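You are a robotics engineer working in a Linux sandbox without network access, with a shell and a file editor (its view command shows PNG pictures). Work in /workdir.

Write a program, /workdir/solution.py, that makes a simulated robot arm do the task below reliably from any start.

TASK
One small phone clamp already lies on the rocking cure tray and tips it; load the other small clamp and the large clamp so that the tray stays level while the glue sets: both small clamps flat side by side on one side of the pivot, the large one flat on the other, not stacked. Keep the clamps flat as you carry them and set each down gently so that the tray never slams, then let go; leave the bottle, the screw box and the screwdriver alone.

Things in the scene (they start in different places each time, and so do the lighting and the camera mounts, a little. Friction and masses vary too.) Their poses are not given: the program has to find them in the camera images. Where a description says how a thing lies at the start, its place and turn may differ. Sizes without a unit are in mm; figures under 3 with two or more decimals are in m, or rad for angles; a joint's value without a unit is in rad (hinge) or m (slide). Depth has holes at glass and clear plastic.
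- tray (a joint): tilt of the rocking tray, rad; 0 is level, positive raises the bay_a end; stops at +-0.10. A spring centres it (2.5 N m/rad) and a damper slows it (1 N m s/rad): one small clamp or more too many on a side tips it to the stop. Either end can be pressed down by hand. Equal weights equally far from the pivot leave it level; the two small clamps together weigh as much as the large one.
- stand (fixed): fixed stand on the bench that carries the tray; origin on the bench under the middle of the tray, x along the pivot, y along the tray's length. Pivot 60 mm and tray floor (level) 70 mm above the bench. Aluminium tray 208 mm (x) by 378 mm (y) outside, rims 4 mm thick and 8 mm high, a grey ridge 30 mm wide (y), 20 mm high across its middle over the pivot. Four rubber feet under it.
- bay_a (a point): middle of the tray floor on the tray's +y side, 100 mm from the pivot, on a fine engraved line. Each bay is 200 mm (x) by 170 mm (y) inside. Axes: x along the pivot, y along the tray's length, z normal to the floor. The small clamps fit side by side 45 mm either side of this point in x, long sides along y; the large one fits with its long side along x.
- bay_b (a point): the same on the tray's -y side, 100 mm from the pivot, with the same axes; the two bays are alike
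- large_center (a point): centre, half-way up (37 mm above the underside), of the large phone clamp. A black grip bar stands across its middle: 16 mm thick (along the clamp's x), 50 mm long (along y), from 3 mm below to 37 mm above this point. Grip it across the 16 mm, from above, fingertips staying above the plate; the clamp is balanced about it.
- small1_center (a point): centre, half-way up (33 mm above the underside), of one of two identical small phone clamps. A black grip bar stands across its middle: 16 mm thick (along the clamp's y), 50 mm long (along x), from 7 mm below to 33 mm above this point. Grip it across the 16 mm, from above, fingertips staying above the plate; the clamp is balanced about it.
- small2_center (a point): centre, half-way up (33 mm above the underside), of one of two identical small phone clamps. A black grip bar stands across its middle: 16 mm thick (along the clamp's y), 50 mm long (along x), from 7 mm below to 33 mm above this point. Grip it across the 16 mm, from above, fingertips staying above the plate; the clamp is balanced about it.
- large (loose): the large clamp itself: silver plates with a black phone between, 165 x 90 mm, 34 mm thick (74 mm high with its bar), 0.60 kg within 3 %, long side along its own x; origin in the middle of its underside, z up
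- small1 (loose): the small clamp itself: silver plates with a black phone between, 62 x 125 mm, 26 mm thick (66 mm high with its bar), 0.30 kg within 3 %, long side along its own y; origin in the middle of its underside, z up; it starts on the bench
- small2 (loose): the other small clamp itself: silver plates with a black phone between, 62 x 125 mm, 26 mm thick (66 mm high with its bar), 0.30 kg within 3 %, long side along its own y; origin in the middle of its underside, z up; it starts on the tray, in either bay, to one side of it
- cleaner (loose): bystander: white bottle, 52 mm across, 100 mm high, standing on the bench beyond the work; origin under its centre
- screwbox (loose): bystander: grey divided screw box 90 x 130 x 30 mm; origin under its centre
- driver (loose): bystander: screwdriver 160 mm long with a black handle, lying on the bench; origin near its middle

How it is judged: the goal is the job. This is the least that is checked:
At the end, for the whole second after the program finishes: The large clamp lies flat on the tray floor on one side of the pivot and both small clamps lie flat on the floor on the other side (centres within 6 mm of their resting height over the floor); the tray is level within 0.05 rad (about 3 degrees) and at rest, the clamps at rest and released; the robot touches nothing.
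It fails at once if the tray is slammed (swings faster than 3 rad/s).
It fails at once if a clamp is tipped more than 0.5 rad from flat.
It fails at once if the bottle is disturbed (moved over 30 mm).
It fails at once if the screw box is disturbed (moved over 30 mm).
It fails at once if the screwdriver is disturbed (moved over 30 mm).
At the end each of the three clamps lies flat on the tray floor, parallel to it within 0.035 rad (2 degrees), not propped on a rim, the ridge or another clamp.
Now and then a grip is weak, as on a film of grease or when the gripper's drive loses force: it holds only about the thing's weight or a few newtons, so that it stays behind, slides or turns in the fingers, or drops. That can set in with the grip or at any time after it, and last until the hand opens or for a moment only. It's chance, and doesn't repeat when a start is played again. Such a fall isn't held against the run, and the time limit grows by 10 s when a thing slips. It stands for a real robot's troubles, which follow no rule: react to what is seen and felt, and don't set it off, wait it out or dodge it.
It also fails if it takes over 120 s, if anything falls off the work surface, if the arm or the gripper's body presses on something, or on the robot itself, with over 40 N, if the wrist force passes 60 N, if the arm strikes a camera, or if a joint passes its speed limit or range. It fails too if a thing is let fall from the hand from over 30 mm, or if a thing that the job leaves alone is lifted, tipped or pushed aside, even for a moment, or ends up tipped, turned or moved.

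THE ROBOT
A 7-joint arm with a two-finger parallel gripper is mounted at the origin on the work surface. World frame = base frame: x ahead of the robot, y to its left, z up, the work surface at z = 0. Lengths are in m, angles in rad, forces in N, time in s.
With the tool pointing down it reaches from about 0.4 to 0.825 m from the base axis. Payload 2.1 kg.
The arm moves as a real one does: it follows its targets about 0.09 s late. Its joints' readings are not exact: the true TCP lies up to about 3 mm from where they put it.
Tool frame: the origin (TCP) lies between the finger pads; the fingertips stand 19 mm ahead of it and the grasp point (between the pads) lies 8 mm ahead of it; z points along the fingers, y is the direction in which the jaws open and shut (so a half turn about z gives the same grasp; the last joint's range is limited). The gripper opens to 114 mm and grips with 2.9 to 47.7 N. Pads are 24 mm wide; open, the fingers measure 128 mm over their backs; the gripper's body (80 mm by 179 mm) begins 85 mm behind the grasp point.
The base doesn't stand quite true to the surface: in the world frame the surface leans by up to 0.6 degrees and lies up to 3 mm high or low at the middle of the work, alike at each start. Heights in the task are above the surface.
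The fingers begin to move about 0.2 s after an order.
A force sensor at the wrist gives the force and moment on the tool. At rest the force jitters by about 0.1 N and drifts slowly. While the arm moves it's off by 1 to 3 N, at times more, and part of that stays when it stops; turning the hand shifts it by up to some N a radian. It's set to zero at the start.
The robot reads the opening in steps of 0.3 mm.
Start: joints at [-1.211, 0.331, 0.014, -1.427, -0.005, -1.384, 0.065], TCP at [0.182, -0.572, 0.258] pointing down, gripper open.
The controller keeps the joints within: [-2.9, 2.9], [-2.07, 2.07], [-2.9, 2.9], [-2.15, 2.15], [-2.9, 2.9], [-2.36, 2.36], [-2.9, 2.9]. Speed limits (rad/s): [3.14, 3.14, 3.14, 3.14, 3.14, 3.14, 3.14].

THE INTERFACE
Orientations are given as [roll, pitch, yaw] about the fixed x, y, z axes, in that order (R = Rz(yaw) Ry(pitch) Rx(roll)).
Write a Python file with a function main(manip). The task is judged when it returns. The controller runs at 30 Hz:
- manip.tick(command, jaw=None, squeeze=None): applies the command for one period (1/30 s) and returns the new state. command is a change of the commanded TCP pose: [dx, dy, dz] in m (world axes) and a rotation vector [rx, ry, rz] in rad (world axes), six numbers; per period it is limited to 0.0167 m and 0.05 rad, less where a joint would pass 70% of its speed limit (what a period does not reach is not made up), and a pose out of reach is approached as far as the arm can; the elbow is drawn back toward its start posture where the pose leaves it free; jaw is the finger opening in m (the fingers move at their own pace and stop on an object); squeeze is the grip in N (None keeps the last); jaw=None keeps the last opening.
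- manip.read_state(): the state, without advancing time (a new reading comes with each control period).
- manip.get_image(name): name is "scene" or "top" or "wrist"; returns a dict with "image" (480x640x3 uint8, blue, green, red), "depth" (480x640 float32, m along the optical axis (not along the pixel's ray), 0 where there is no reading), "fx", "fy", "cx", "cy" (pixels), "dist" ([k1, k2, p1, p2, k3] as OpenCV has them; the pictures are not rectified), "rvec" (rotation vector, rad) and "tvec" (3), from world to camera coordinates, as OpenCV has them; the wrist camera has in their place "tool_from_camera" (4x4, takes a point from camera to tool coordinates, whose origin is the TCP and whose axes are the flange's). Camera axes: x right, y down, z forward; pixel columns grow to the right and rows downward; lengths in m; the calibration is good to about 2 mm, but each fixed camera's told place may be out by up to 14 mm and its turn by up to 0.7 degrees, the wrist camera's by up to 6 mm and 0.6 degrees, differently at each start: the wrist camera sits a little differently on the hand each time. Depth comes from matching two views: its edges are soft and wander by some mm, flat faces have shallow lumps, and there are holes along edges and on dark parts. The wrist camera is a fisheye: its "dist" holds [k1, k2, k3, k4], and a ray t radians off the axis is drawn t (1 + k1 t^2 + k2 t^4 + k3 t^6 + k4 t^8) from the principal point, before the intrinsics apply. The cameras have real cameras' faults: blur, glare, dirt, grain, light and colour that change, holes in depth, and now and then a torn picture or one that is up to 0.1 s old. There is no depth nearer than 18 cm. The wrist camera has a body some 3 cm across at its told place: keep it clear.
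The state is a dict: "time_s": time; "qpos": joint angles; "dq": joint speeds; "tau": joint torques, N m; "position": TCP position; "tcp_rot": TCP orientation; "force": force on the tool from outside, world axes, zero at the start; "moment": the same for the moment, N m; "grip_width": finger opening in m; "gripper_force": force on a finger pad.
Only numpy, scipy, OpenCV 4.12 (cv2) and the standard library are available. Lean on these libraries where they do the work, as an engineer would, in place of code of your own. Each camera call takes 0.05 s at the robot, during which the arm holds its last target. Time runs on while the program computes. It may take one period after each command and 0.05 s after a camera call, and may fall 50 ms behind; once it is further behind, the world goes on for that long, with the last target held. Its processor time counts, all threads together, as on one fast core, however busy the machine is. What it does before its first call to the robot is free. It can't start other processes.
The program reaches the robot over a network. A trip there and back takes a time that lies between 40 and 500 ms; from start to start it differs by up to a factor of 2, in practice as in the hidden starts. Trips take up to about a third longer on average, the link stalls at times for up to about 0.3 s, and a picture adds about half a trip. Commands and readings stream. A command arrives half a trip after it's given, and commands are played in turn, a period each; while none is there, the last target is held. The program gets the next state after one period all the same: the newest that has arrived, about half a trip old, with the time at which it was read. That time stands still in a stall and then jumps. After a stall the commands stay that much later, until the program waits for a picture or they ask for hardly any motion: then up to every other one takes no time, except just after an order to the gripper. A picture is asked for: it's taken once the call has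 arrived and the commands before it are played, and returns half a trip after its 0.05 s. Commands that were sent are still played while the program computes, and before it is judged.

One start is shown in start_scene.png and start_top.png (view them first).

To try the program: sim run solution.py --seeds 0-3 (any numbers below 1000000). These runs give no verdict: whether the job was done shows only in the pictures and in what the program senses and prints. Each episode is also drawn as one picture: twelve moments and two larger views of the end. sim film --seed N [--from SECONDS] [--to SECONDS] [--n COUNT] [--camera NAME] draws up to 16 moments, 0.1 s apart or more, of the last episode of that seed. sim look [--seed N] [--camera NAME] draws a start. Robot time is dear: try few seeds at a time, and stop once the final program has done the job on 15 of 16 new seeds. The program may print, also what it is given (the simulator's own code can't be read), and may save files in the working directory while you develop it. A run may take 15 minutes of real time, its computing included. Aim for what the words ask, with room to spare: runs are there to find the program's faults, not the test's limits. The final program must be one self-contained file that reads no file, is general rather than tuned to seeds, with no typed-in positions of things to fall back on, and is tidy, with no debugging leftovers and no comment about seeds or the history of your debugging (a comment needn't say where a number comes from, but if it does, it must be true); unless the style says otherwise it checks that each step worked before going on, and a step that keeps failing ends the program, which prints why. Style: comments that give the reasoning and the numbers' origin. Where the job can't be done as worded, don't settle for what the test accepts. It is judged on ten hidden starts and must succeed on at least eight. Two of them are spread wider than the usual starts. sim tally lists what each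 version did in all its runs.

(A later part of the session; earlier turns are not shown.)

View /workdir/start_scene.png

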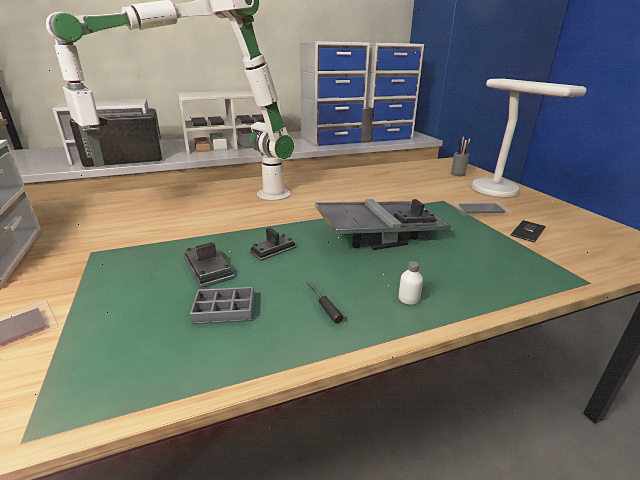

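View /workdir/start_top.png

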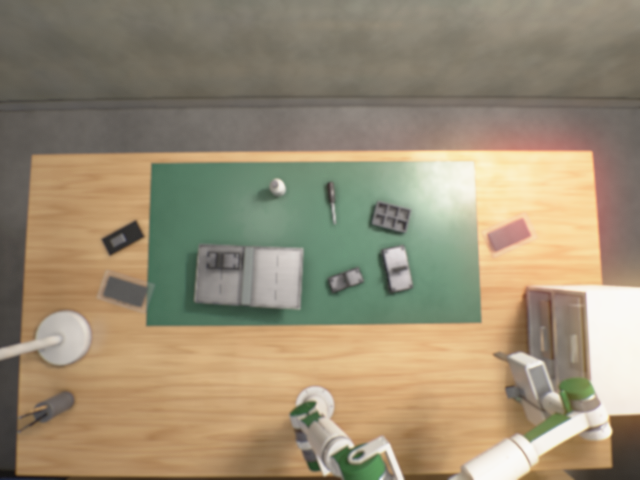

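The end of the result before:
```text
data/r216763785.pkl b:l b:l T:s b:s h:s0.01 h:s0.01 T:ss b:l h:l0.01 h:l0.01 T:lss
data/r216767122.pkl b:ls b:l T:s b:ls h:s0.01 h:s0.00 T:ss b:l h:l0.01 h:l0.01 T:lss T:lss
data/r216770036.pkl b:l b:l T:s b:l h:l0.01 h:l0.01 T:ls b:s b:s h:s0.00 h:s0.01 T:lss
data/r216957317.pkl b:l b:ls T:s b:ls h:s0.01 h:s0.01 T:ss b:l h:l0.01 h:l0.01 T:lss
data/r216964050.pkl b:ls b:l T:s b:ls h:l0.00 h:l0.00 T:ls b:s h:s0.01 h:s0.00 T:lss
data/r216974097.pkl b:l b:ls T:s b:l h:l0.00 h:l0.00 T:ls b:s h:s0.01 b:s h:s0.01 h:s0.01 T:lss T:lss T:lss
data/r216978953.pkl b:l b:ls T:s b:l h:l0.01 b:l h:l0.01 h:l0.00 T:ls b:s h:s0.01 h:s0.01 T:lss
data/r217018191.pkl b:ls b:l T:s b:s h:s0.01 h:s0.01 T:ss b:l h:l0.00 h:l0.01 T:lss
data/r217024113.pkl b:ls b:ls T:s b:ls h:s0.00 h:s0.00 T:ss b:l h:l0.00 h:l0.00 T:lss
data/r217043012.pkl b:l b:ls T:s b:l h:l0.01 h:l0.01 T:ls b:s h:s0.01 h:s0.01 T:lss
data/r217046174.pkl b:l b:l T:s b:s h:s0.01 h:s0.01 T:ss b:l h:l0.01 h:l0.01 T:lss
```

```bash
cd /workdir; cat > inj.py <<'E'

_c=Job.carry; _n=[0]
def _carry(self,kind,held,slot):
    _n[0]+=1
    if _n[0]!=WHICH: return _c(self,kind,held,slot)
    arm=self.arm; t0=arm.tick; st=[None]
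    def tick(command=(0,)*6,**g):
        d=np.linalg.norm((arm.goal[:2,3]-(self.tray@slot)[:2,3]))
        if st[0] is None and d<DIST: st[0]=0; g=dict(FAULT); print('  INJECT',kind.name,ps(arm.goal))
        elif st[0] is not None:
            st[0]+=1
            if st[0]==DUR: g=dict(jaw=0.,squeeze=SQUEEZE)
        t0(command,**g)
    arm.tick=tick
    try: return _c(self,kind,held,slot)
    finally: arm.tick=t0
Job.carry=_carry
E
cat > gi.sh <<'E'
(cat solution.py hooks.py; echo "$2"; cat inj.py) > devi.py; sim run devi.py --seeds $1 | sed 's/array//g'
E
sh gi.sh 9 "WHICH=1;DIST=.45;FAULT=dict(jaw=.02);DUR=8"
```

```text
seed 9: ran (105.65 s, 0.76 s of it while the program computed)
  peaks (forces smoothed over 0.04 s; joint_speed as a share of its limit): {'wrist_N': 7.13, 'joint_speed': 0.43}
  printed:
      [0.4-4.3] locate [ 562.3 -387.    -5.2   11.8   -2.3 1433.5]
      [0.4-9.1] calibrate [ 3.  -1.2  0.   0.6 -6.5 -0. ]
    12.8 s: tray tilt +0.100 rad; small at [-45. -89.] mm
      [9.1-12.8] survey [587.2 219.1  58.4 105.3  10.7 119.4]
      [12.8-16.9] locate [ 564.  -388.7   -5.1   11.4   -6.1 1433.8]
      [22.7-22.7] in_hand (([ -0.4,  -0.2, -76.4,  -0.2,   2.7,  -6. ]), 'borne 0.46')
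      [22.9-25.5] creep_and_release [587.2 219.1  58.4 105.3  10.7 119.4]
    25.5 s: the grip on the large clamp is weak (slid 11 mm, turned 0.00 rad)
      [25.5-27.5] locate [ 564.9 -390.1   -5.2   10.7   -8.  1426.5]
      [33.4-33.4] in_hand (([ -2.7,   3.7, -63.3,  -1.5,   0.3,  -3.4]), 'borne -0.00')
      INJECT large [  614.3  -139.7   218.4 -3140.1    -0.3  1518.2]
    38.6 s: the large clamp slipped out of the hand
    42.3 s: tray tilt +0.100 rad; small at [-45. -89.] mm
      [38.6-42.3] survey [587.4 219.3  58.3 105.6  10.  117. ]
      [42.3-48.7] locate [ 624.1  -64.5   -0.8  -17.4   -6.8 1556.9]
      [54.5-54.5] in_hand (([ -0.5,   3.3, -65.5,  -4.4,  -0.9, -10.8]), 'borne 0.03')
      [59.5-59.5] in_hand (([ -0.6,   3.1, -65.6,  -4. ,  -3. ,  -5.5]), 'borne 0.05')
      [64.3-68.0] creep_and_release [584.9 215.3  59.  104.2  10.4 115.2]
    71.9 s: tray tilt -0.099 rad; large at [-2. 89.] mm, small at [-45. -90.] mm
      [68.0-71.9] survey [587.7 219.7  58.5 -94.1  10.5 113.3]
      [71.9-75.2] locate [ 520.4 -169.6   -3.     7.5   11.6  241.2]
      [80.9-80.9] in_hand (([  0.5,   0.1, -69.3,   2.6,   2.4,   2.8]), 'borne 0.77')
      [81.0-82.6] creep_and_release [587.7 219.7  58.5 -94.1  10.5 113.3]
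    82.6 s: the grip on the small clamp is weak (slid 12 mm, turned 0.00 rad)
      [82.6-84.5] locate [ 520.8 -168.8   -3.1    6.7    5.1  243. ]
      [90.3-90.3] in_hand (([ -1.1,   1.3, -55.6,   3.1,   9.2,   5.6]), 'borne -0.01')
      [94.7-94.7] in_hand (([ -1.2,   3.2, -55.8,   1.7,   5.6,   3.7]), 'borne 0.04')
      [98.1-101.4] creep_and_release [585.7 220.8  59.3 -93.   12.6 116.9]
    103.9 s: tray tilt +0.017 rad; large at [-2. 91.] mm, small at [-45. -89.] mm, small at [ 51. -91.] mm
      [101.4-103.9] survey [587.2 218.6  57.9  21.7  11.9 116.7]
    Done: the three clamps are seated and the tray is level.
    data/r217274575.pkl
seed 9 drawn, picture: /workdir/pics/film_19_9.png
1 run
```

```bash
cd /workdir; sim film --seed 9 --from 34 --to 50 --n 12; sh gi.sh 1 "WHICH=1;DIST=.27;FAULT=dict(jaw=.02);DUR=8";  sh gi.sh 2 "WHICH=1;DIST=.27;FAULT=dict(jaw=.02);DUR=8"; sh gi.sh 6 "WHICH=2;DIST=.04;FAULT=dict(jaw=.02);DUR=8"
```

```text
picture: /workdir/pics/part_0_9.png
seed 1: ran (78.82 s, 0.79 s of it while the program computed)
  peaks (forces smoothed over 0.04 s; joint_speed as a share of its limit): {'wrist_N': 7.09, 'joint_speed': 0.5}
  printed:
      [0.4-4.1] locate [  563.4  -283.9    -0.4    -5.1     9.5 -1553.2]
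      [0.4-9.0] calibrate [ 3.4  5.2 -0.  -2.4  2.  -0. ]
    12.6 s: tray tilt -0.099 rad; small at [ 51. 111.] mm
      [9.0-12.6] survey [529.6 144.1  62.9 -91.4   8.8 186.4]
      [12.6-16.8] locate [ 457.3 -491.6   -1.4   12.5    8.4  160.3]
      [22.5-22.5] in_hand (([ -0.4,   2.8, -57.5,   2.1,  -0.5,  -4.3]), 'borne 0.06')
      INJECT small [ 539.9   -9.3  215.1 3139.5    0.5  179. ]
    28.6 s: the small clamp slipped out of the hand
    30.7 s: tray tilt -0.030 rad; small at [ 50. 112.] mm, small at [-11. -84.] mm
      [28.6-30.7] survey [528.7 142.6  61.9 -22.5  11.2 185.4]
      [30.7-33.3] locate [532.4  61.   74.9 -15.   18.1 304.2]
      [39.4-39.4] in_hand (([ -0.5,   3.4, -58.2,  -2. ,  -5. ,   3.7]), 'borne -0.01')
      [42.7-42.7] in_hand (([ -0.4,   4.3, -58.2,  -1.4,  -4.1,   3.1]), 'borne 0.05')
      [45.1-48.9] creep_and_release [529.7 142.3  61.9 -93.8   9.9 186.7]
    51.6 s: tray tilt -0.099 rad; small at [ 50. 112.] mm, small at [-42. 106.] mm
      [48.9-51.6] survey [529.  143.2  62.5 -92.4   9.6 185.3]
      [51.6-54.9] locate [  555.9  -287.5    -0.3     8.8   -10.4 -1556. ]
      [60.9-60.9] in_hand (([ -1.9,   3.8, -67.3,  -2.1,   0.7,   5.1]), 'borne -0.02')
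      [65.3-65.3] in_hand (([ -2.3,   5.8, -67.2,  -1.2,   0. ,   6.3]), 'borne 0.05')
      [68.9-73.3] creep_and_release [528.2 141.3  62.6 -91.9   7.6 182.3]
    77.1 s: tray tilt +0.012 rad; large at [  -5. -115.] mm, small at [ 51. 112.] mm, small at [-41. 107.] mm
      [73.3-77.1] survey [528.7 142.8  62.6  20.2  10.1 186.5]
    Done: the three clamps are seated and the tray is level.
    data/r217374880.pkl
seed 1 drawn, picture: /workdir/pics/film_20_1.png
1 run
seed 2: stopped at 64.31 s: the force at the wrist passed 60 N (64.31 s, 0.47 s of it while the program computed)
  peaks (forces smoothed over 0.04 s; joint_speed as a share of its limit): {'wrist_N': 60.47, 'joint_speed': 0.7}
  printed:
      [0.5-4.0] locate [  558.8  -405.1    -4.3   -12.8    12.2 -1523.4]
      [0.5-8.8] calibrate [ 6.9  0.2  0.   3.1 -0.   0. ]
    13.5 s: tray tilt +0.100 rad; small at [ 55. -94.] mm
      [8.8-13.5] survey [ 517.1  178.6   60.4  102.5    9.7 -161. ]
      [13.5-17.9] locate [  560.6  -411.4    -4.1    -8.4     9.9 -1532.7]
      [24.2-24.2] in_hand (([ -0.1,   4.3, -65.6,  -0.1,  -0.9,   1.3]), 'borne 0.04')
      INJECT large [  449.8    12.8   221.1 -3141.5     0.9  1488.4]
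    30.4 s: the large clamp slipped out of the hand
    34.1 s: tray tilt +0.100 rad; small at [ 60. -95.] mm
      [30.4-34.1] survey [ 517.8  179.1   61.   102.9    9.1 -162.7]
    no large clamp is seen near [0.5 0.2]
    no large clamp is seen near [ 0.6 -0.4]
    43.7 s: the large clamp is not found
      [48.2-52.9] locate [  252.2    74.8     2.1   -11.7     6.9 -1414.4]
    58.9 s: the jaws closed to 60 mm, not on the bar
      [58.9-61.6] locate [  253.2    73.8     2.6    -6.1     2.8 -1412.6]
    data/r217457852.pkl
seed 2 drawn, picture: /workdir/pics/film_21_2.png
1 run
seed 6: ran (61.76 s, 0.57 s of it while the program computed)
  peaks (forces smoothed over 0.04 s; joint_speed as a share of its limit): {'wrist_N': 6.99, 'joint_speed': 0.43}
  printed:
      [0.5-4.7] locate [ 554.6 -265.5   -0.     5.7   -9.7 1334.3]
      [0.5-9.8] calibrate [ 2.1 -0.7  0.  -4.8  2.2 -0. ]
    13.4 s: tray tilt +0.100 rad; small at [  48. -101.] mm
      [9.8-13.4] survey [619.8  56.1  61.3 105.   11.8 -46.9]
      [13.4-17.0] locate [ 554.1 -268.3   -0.    10.4   -9.2 1330.3]
      [23.5-23.5] in_hand (([ -1.8,  -2.6, -66. ,  -3.7,  -1.9,   1.6]), 'borne -0.05')
      [28.6-28.6] in_hand (([ -1.8,  -1.5, -66. ,  -3.4,  -2.3,  -1.1]), 'borne -0.02')
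      [33.6-37.8] creep_and_release [619.2  54.   61.7 105.1  11.  -47.8]
    42.0 s: tray tilt -0.100 rad; large at [  3. 101.] mm, small at [  47. -102.] mm
      [37.8-42.0] survey [620.2  56.9  61.3 -94.6  11.5 -46.1]
      [42.0-46.4] locate [ 505.1 -431.9   -1.    12.5    8.4  269.7]
      [52.5-52.5] in_hand (([ -0.9,   0.6, -56.4,  -0.5,  -0.4,   7.7]), 'borne 0.05')
      INJECT small [  579.6   -73.4   232.2 -3141.1     0.4   -25.2]
    57.6 s: the small clamp slipped out of the hand
    60.0 s: tray tilt -0.004 rad; large at [  4. 101.] mm, small at [  47. -101.] mm, small at [-42. -90.] mm
      [57.6-60.0] survey [620.   56.4  60.9   0.8  12.7 -42.7]
    Done: the three clamps are seated and the tray is level.
    data/r217520597.pkl
seed 6 drawn, picture: /workdir/pics/film_22_6.png
1 run
```

View /workdir/pics/part_0_9.png

View /workdir/pics/film_21_2.png

```bash
cd /workdir; python3 - <<'E'
import pickle,numpy as np
np.set_printoptions(precision=3,suppress=True,linewidth=170)
D=pickle.load(open('data/r217457852.pkl','rb'))
for c,k,s in D['log'][::8]:
    if s['time_s']>49: print('%.1f'%s['time_s'],np.hypot(*s['position'][:2]).round(3),s['position'],s['tcp_rot'],s['qpos'],s['force'].round(),s['grip_width'])
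E
```

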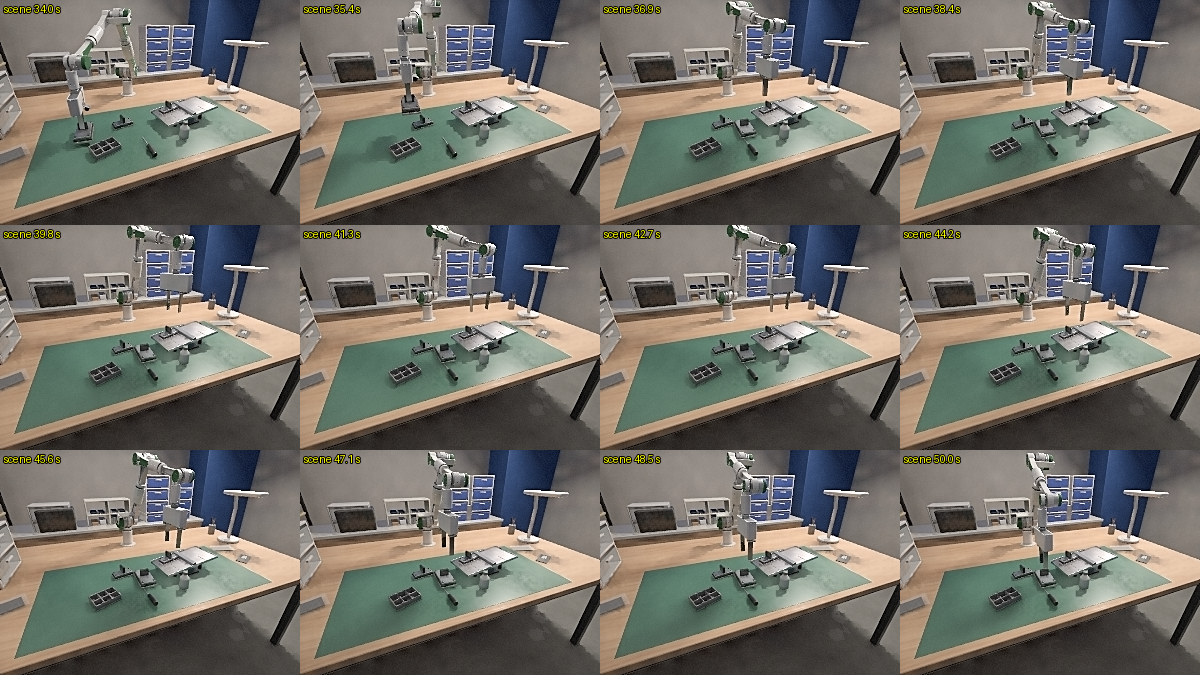

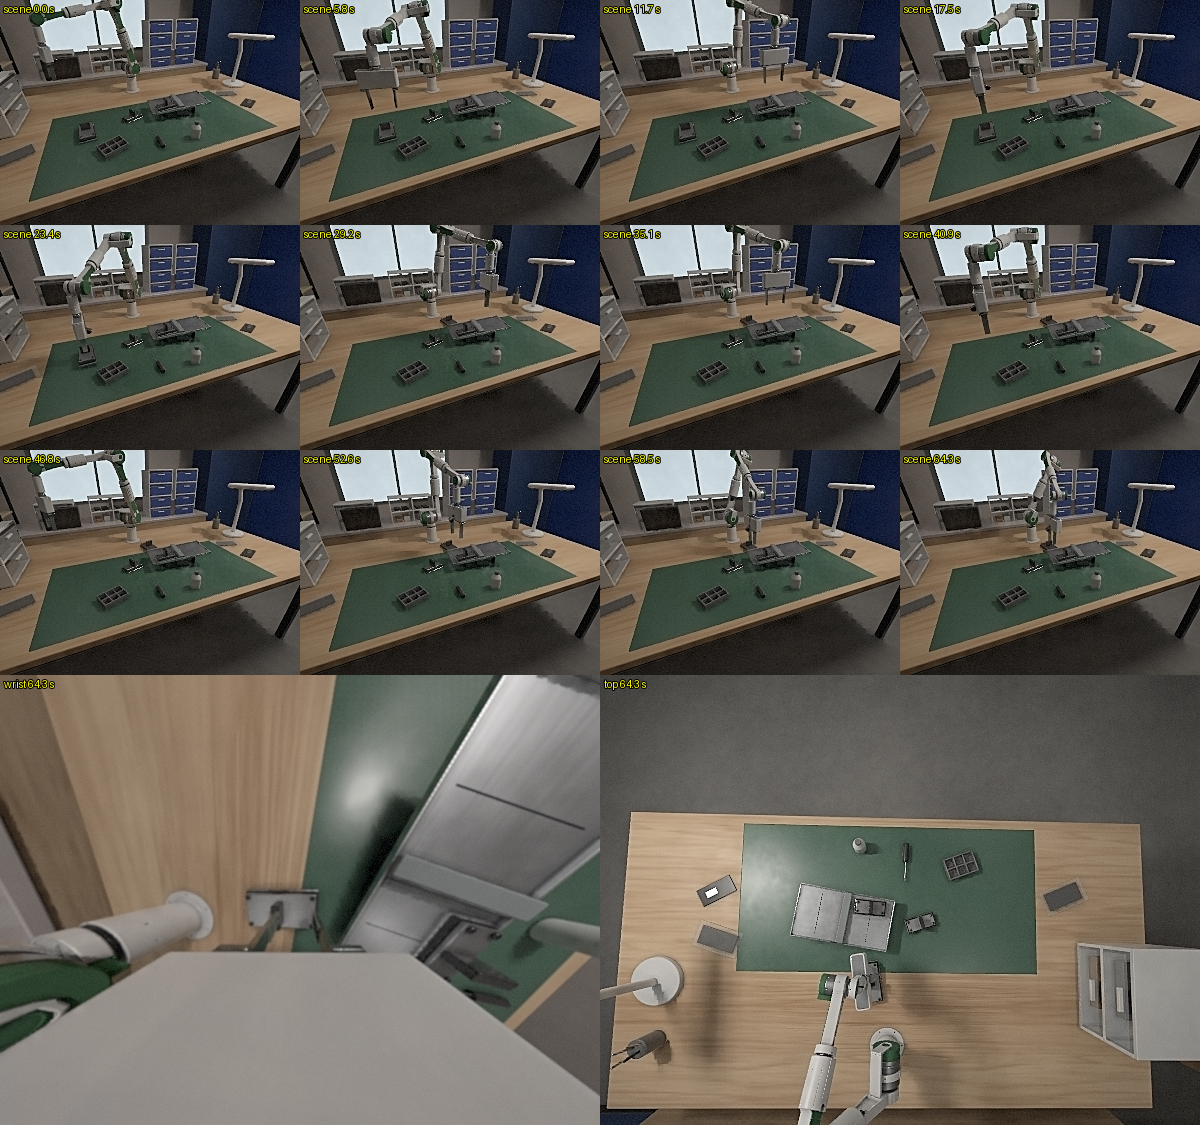

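```text
49.1 0.6 [ 0.185 -0.571  0.255] [-3.137  0.004 -1.258] [-1.009  0.389 -0.263 -1.381  0.105 -1.389 -0.015] [-1. -0. -0.] 0.113515
49.4 0.587 [ 0.237 -0.537  0.252] [-3.137 -0.001 -1.049] [-0.956  0.342 -0.185 -1.441  0.068 -1.365 -0.094] [0. 0. 1.] 0.113515
49.6 0.563 [ 0.316 -0.466  0.247] [-3.134 -0.002 -0.69 ] [-0.847  0.275 -0.083 -1.529  0.031 -1.338 -0.243] [1. 3. 0.] 0.113515
49.9 0.542 [ 0.369 -0.397  0.242] [-3.138 -0.005 -0.385] [-0.755  0.219 -0.003 -1.607  0.006 -1.312 -0.374] [ 0.  1. -0.] 0.113515
50.2 0.518 [ 0.415 -0.311  0.237] [-3.14  -0.006 -0.02 ] [-0.646  0.159  0.082 -1.69  -0.009 -1.288 -0.542] [ 0.  1. -1.] 0.113515
50.4 0.494 [ 0.441 -0.224  0.231] [ 3.14  -0.007  0.327] [-0.537  0.104  0.152 -1.765 -0.013 -1.268 -0.709] [ 1.  2. -0.] 0.113515
50.7 0.471 [ 0.45  -0.139  0.226] [ 3.138 -0.005  0.674] [-0.422  0.051  0.211 -1.836 -0.01  -1.25  -0.882] [-1.  2. -1.] 0.113515
51.0 0.449 [ 0.445 -0.062  0.221] [ 3.136 -0.003  0.999] [-0.307  0.002  0.257 -1.898 -0.    -1.235 -1.049] [-2.  1. -0.] 0.113515
51.2 0.423 [0.423 0.021 0.216] [ 3.135 -0.001  1.378] [-0.164 -0.054  0.297 -1.967  0.016 -1.22  -1.25 ] [-4.  3. -1.] 0.113515
51.5 0.403 [0.396 0.075 0.2  ] [3.14  0.002 1.653] [-0.044 -0.085  0.314 -2.031  0.026 -1.19  -1.394] [-4.  2. -1.] 0.113515
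51.8 0.4 [0.391 0.083 0.181] [3.14  0.001 1.695] [ 0.015 -0.069  0.282 -2.063  0.02  -1.144 -1.408] [-3.  2. -0.] 0.113515
52.0 0.398 [0.389 0.082 0.178] [-3.138  0.001  1.69 ] [ 0.051 -0.061  0.243 -2.063  0.016 -1.142 -1.402] [-2.  2.  0.] 0.113515
53.0 0.4 [0.391 0.082 0.18 ] [3.141 0.    1.689] [ 0.126 -0.05   0.171 -2.049  0.009 -1.142 -1.396] [-3.  2. -0.] 0.113515
53.2 0.4 [0.391 0.082 0.18 ] [3.141 0.    1.689] [ 0.126 -0.05   0.171 -2.049  0.009 -1.142 -1.396] [-3.  2. -0.] 0.113515
53.6 0.4 [0.391 0.083 0.179] [ 3.138 -0.001  1.689] [ 0.151 -0.049  0.147 -2.049  0.008 -1.137 -1.395] [-3.  2. -0.] 0.106051
53.8 0.37 [0.361 0.08  0.165] [ 3.139 -0.003  1.689] [ 0.232 -0.09   0.08  -2.122  0.011 -1.107 -1.382] [-2.  3.  0.] 0.073396
54.1 0.336 [0.327 0.08  0.152] [-3.139 -0.006  1.694] [ 0.762 -0.096 -0.379 -2.145 -0.033 -1.087 -1.293] [-3.  1. -0.] 0.06002300000000001
54.4 0.32 [0.31  0.079 0.148] [ 3.14  -0.003  1.694] [ 1.347 -0.142 -0.835 -2.146 -0.116 -1.091 -1.123] [-3.  1. -0.] 0.06002300000000001
54.6 0.318 [0.307 0.081 0.148] [ 3.142 -0.011  1.707] [ 1.564 -0.202 -0.975 -2.147 -0.175 -1.11  -1.03 ] [-3.  2.  0.] 0.06002300000000001
54.9 0.319 [0.308 0.082 0.143] [-3.139 -0.007  1.712] [ 1.576 -0.175 -0.997 -2.149 -0.157 -1.093 -1.053] [-3.  2.  0.] 0.06002300000000001
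55.1 0.318 [0.307 0.082 0.123] [-3.118 -0.005  1.714] [ 1.678 -0.029 -1.166 -2.149 -0.016 -1.024 -1.194] [-5.  1. -1.] 0.06002300000000001
55.4 0.32 [0.308 0.085 0.102] [-3.12   0.002  1.722] [ 1.629  0.247 -1.266 -2.149  0.291 -0.96  -1.526] [-3.  2. -1.] 0.06002300000000001
55.7 0.32 [0.309 0.084 0.096] [-3.12   0.002  1.716] [ 1.6    0.328 -1.289 -2.149  0.39  -0.958 -1.629] [-3.  2. -0.] 0.06002300000000001
56.0 0.319 [0.308 0.082 0.097] [-3.119 -0.001  1.713] [ 1.6    0.326 -1.294 -2.148  0.392 -0.961 -1.632] [-3.  2.  1.] 0.06002300000000001
56.2 0.319 [0.308 0.082 0.097] [-3.118 -0.004  1.713] [ 1.6    0.324 -1.295 -2.148  0.392 -0.963 -1.633] [-3.  2.  0.] 0.06002300000000001
56.5 0.319 [0.308 0.082 0.097] [-3.118 -0.004  1.713] [ 1.6    0.324 -1.295 -2.148  0.392 -0.963 -1.633] [-3.  2. -0.] 0.06002300000000001
56.8 0.319 [0.308 0.082 0.097] [-3.118 -0.004  1.713] [ 1.6    0.323 -1.295 -2.148  0.392 -0.963 -1.633] [-3.  2.  0.] 0.047583
57.0 0.319 [0.308 0.082 0.097] [-3.118 -0.004  1.713] [ 1.6    0.323 -1.295 -2.148  0.392 -0.963 -1.633] [-3.  2.  0.] 0.013995
57.3 0.319 [0.308 0.082 0.097] [-3.118 -0.004  1.713] [ 1.6    0.323 -1.295 -2.148  0.392 -0.963 -1.633] [-3.  2.  0.] 0.000311
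57.5 0.319 [0.308 0.082 0.097] [-3.118 -0.004  1.713] [ 1.6    0.323 -1.295 -2.148  0.392 -0.963 -1.633] [-3.  2. -0.] 0.000311
57.8 0.319 [0.308 0.082 0.097] [-3.118 -0.004  1.713] [ 1.6    0.323 -1.295 -2.148  0.392 -0.963 -1.633] [-3.  2. -0.] 0.004976
58.1 0.319 [0.308 0.082 0.097] [-3.118 -0.004  1.713] [ 1.6    0.323 -1.295 -2.148  0.392 -0.963 -1.633] [-3.  2.  0.] 0.036076000000000004
58.4 0.319 [0.308 0.082 0.097] [-3.118 -0.004  1.713] [ 1.6    0.323 -1.295 -2.148  0.392 -0.963 -1.633] [-3.  2.  0.] 0.059712
58.6 0.319 [0.308 0.082 0.097] [-3.118 -0.004  1.713] [ 1.6    0.323 -1.295 -2.148  0.392 -0.963 -1.633] [-3.  2.  0.] 0.06002300000000001
58.9 0.318 [0.307 0.082 0.103] [-3.116 -0.004  1.711] [ 1.629  0.32  -1.324 -2.142  0.387 -0.98  -1.624] [-3.  2. -0.] 0.06002300000000001
59.2 0.319 [0.308 0.083 0.136] [-3.117 -0.008  1.715] [ 1.766  0.319 -1.461 -2.097  0.378 -1.064 -1.602] [-3.  3. -0.] 0.06002300000000001
59.4 0.319 [0.309 0.083 0.146] [-3.118 -0.006  1.716] [ 1.803  0.325 -1.503 -2.081  0.379 -1.092 -1.602] [-3.  1.  0.] 0.06002300000000001
59.7 0.319 [0.309 0.082 0.162] [-3.116 -0.004  1.711] [ 1.843  0.339 -1.558 -2.059  0.384 -1.135 -1.604] [-3.  1. -1.] 0.06002300000000001
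60.0 0.352 [0.342 0.084 0.205] [-3.122  0.     1.716] [ 1.751  0.305 -1.505 -1.932  0.326 -1.226 -1.586] [-2.  1.  0.] 0.06002300000000001
60.2 0.396 [0.388 0.083 0.191] [-3.141  0.001  1.726] [ 1.408  0.292 -1.216 -1.88   0.296 -1.174 -1.637] [-3.  2. -0.] 0.06002300000000001
60.5 0.401 [0.392 0.084 0.183] [3.14  0.002 1.728] [ 1.35   0.272 -1.142 -1.888  0.269 -1.151 -1.618] [-3.  2.  0.] 0.06002300000000001
60.8 0.399 [0.39  0.085 0.182] [-3.139  0.     1.73 ] [ 1.329  0.242 -1.1   -1.894  0.236 -1.149 -1.587] [-3.  1. -0.] 0.06002300000000001
61.7 0.4 [0.391 0.084 0.182] [ 3.142 -0.     1.727] [ 1.258  0.185 -0.997 -1.904  0.17  -1.142 -1.53 ] [-3.  1. -0.] 0.06002300000000001
62.0 0.4 [0.391 0.084 0.182] [ 3.141 -0.     1.727] [ 1.258  0.185 -0.997 -1.904  0.17  -1.142 -1.53 ] [-3.  2.  0.] 0.06002300000000001
62.2 0.4 [0.391 0.084 0.182] [3.141 0.    1.728] [ 1.245  0.177 -0.98  -1.906  0.161 -1.141 -1.522] [-3.  2. -0.] 0.06002300000000001
62.5 0.386 [0.377 0.082 0.175] [3.136 0.    1.72 ] [ 1.269  0.118 -0.959 -1.954  0.106 -1.117 -1.453] [-2.  2. -0.] 0.06002300000000001
62.8 0.335 [0.325 0.08  0.151] [-3.139 -0.002  1.715] [ 1.405 -0.073 -0.931 -2.102 -0.063 -1.086 -1.211] [-2.  2. -0.] 0.06002300000000001
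63.1 0.314 [0.303 0.081 0.14 ] [-3.121 -0.011  1.715] [ 1.59  -0.167 -1.018 -2.149 -0.138 -1.099 -1.072] [-2.  2.  0.] 0.06002300000000001
63.3 0.31 [0.298 0.084 0.136] [-3.104 -0.005  1.724] [ 1.616 -0.139 -1.042 -2.149 -0.112 -1.098 -1.091] [-3.  2. -0.] 0.06002300000000001
63.6 0.309 [0.298 0.084 0.135] [-3.101 -0.003  1.727] [ 1.622 -0.129 -1.05  -2.149 -0.104 -1.095 -1.099] [-2.  2.  0.] 0.06002300000000001
63.9 0.305 [0.293 0.084 0.115] [-3.075  0.     1.73 ] [ 1.689  0.079 -1.221 -2.148  0.11  -1.033 -1.323] [-2.  1.  1.] 0.06002300000000001
```

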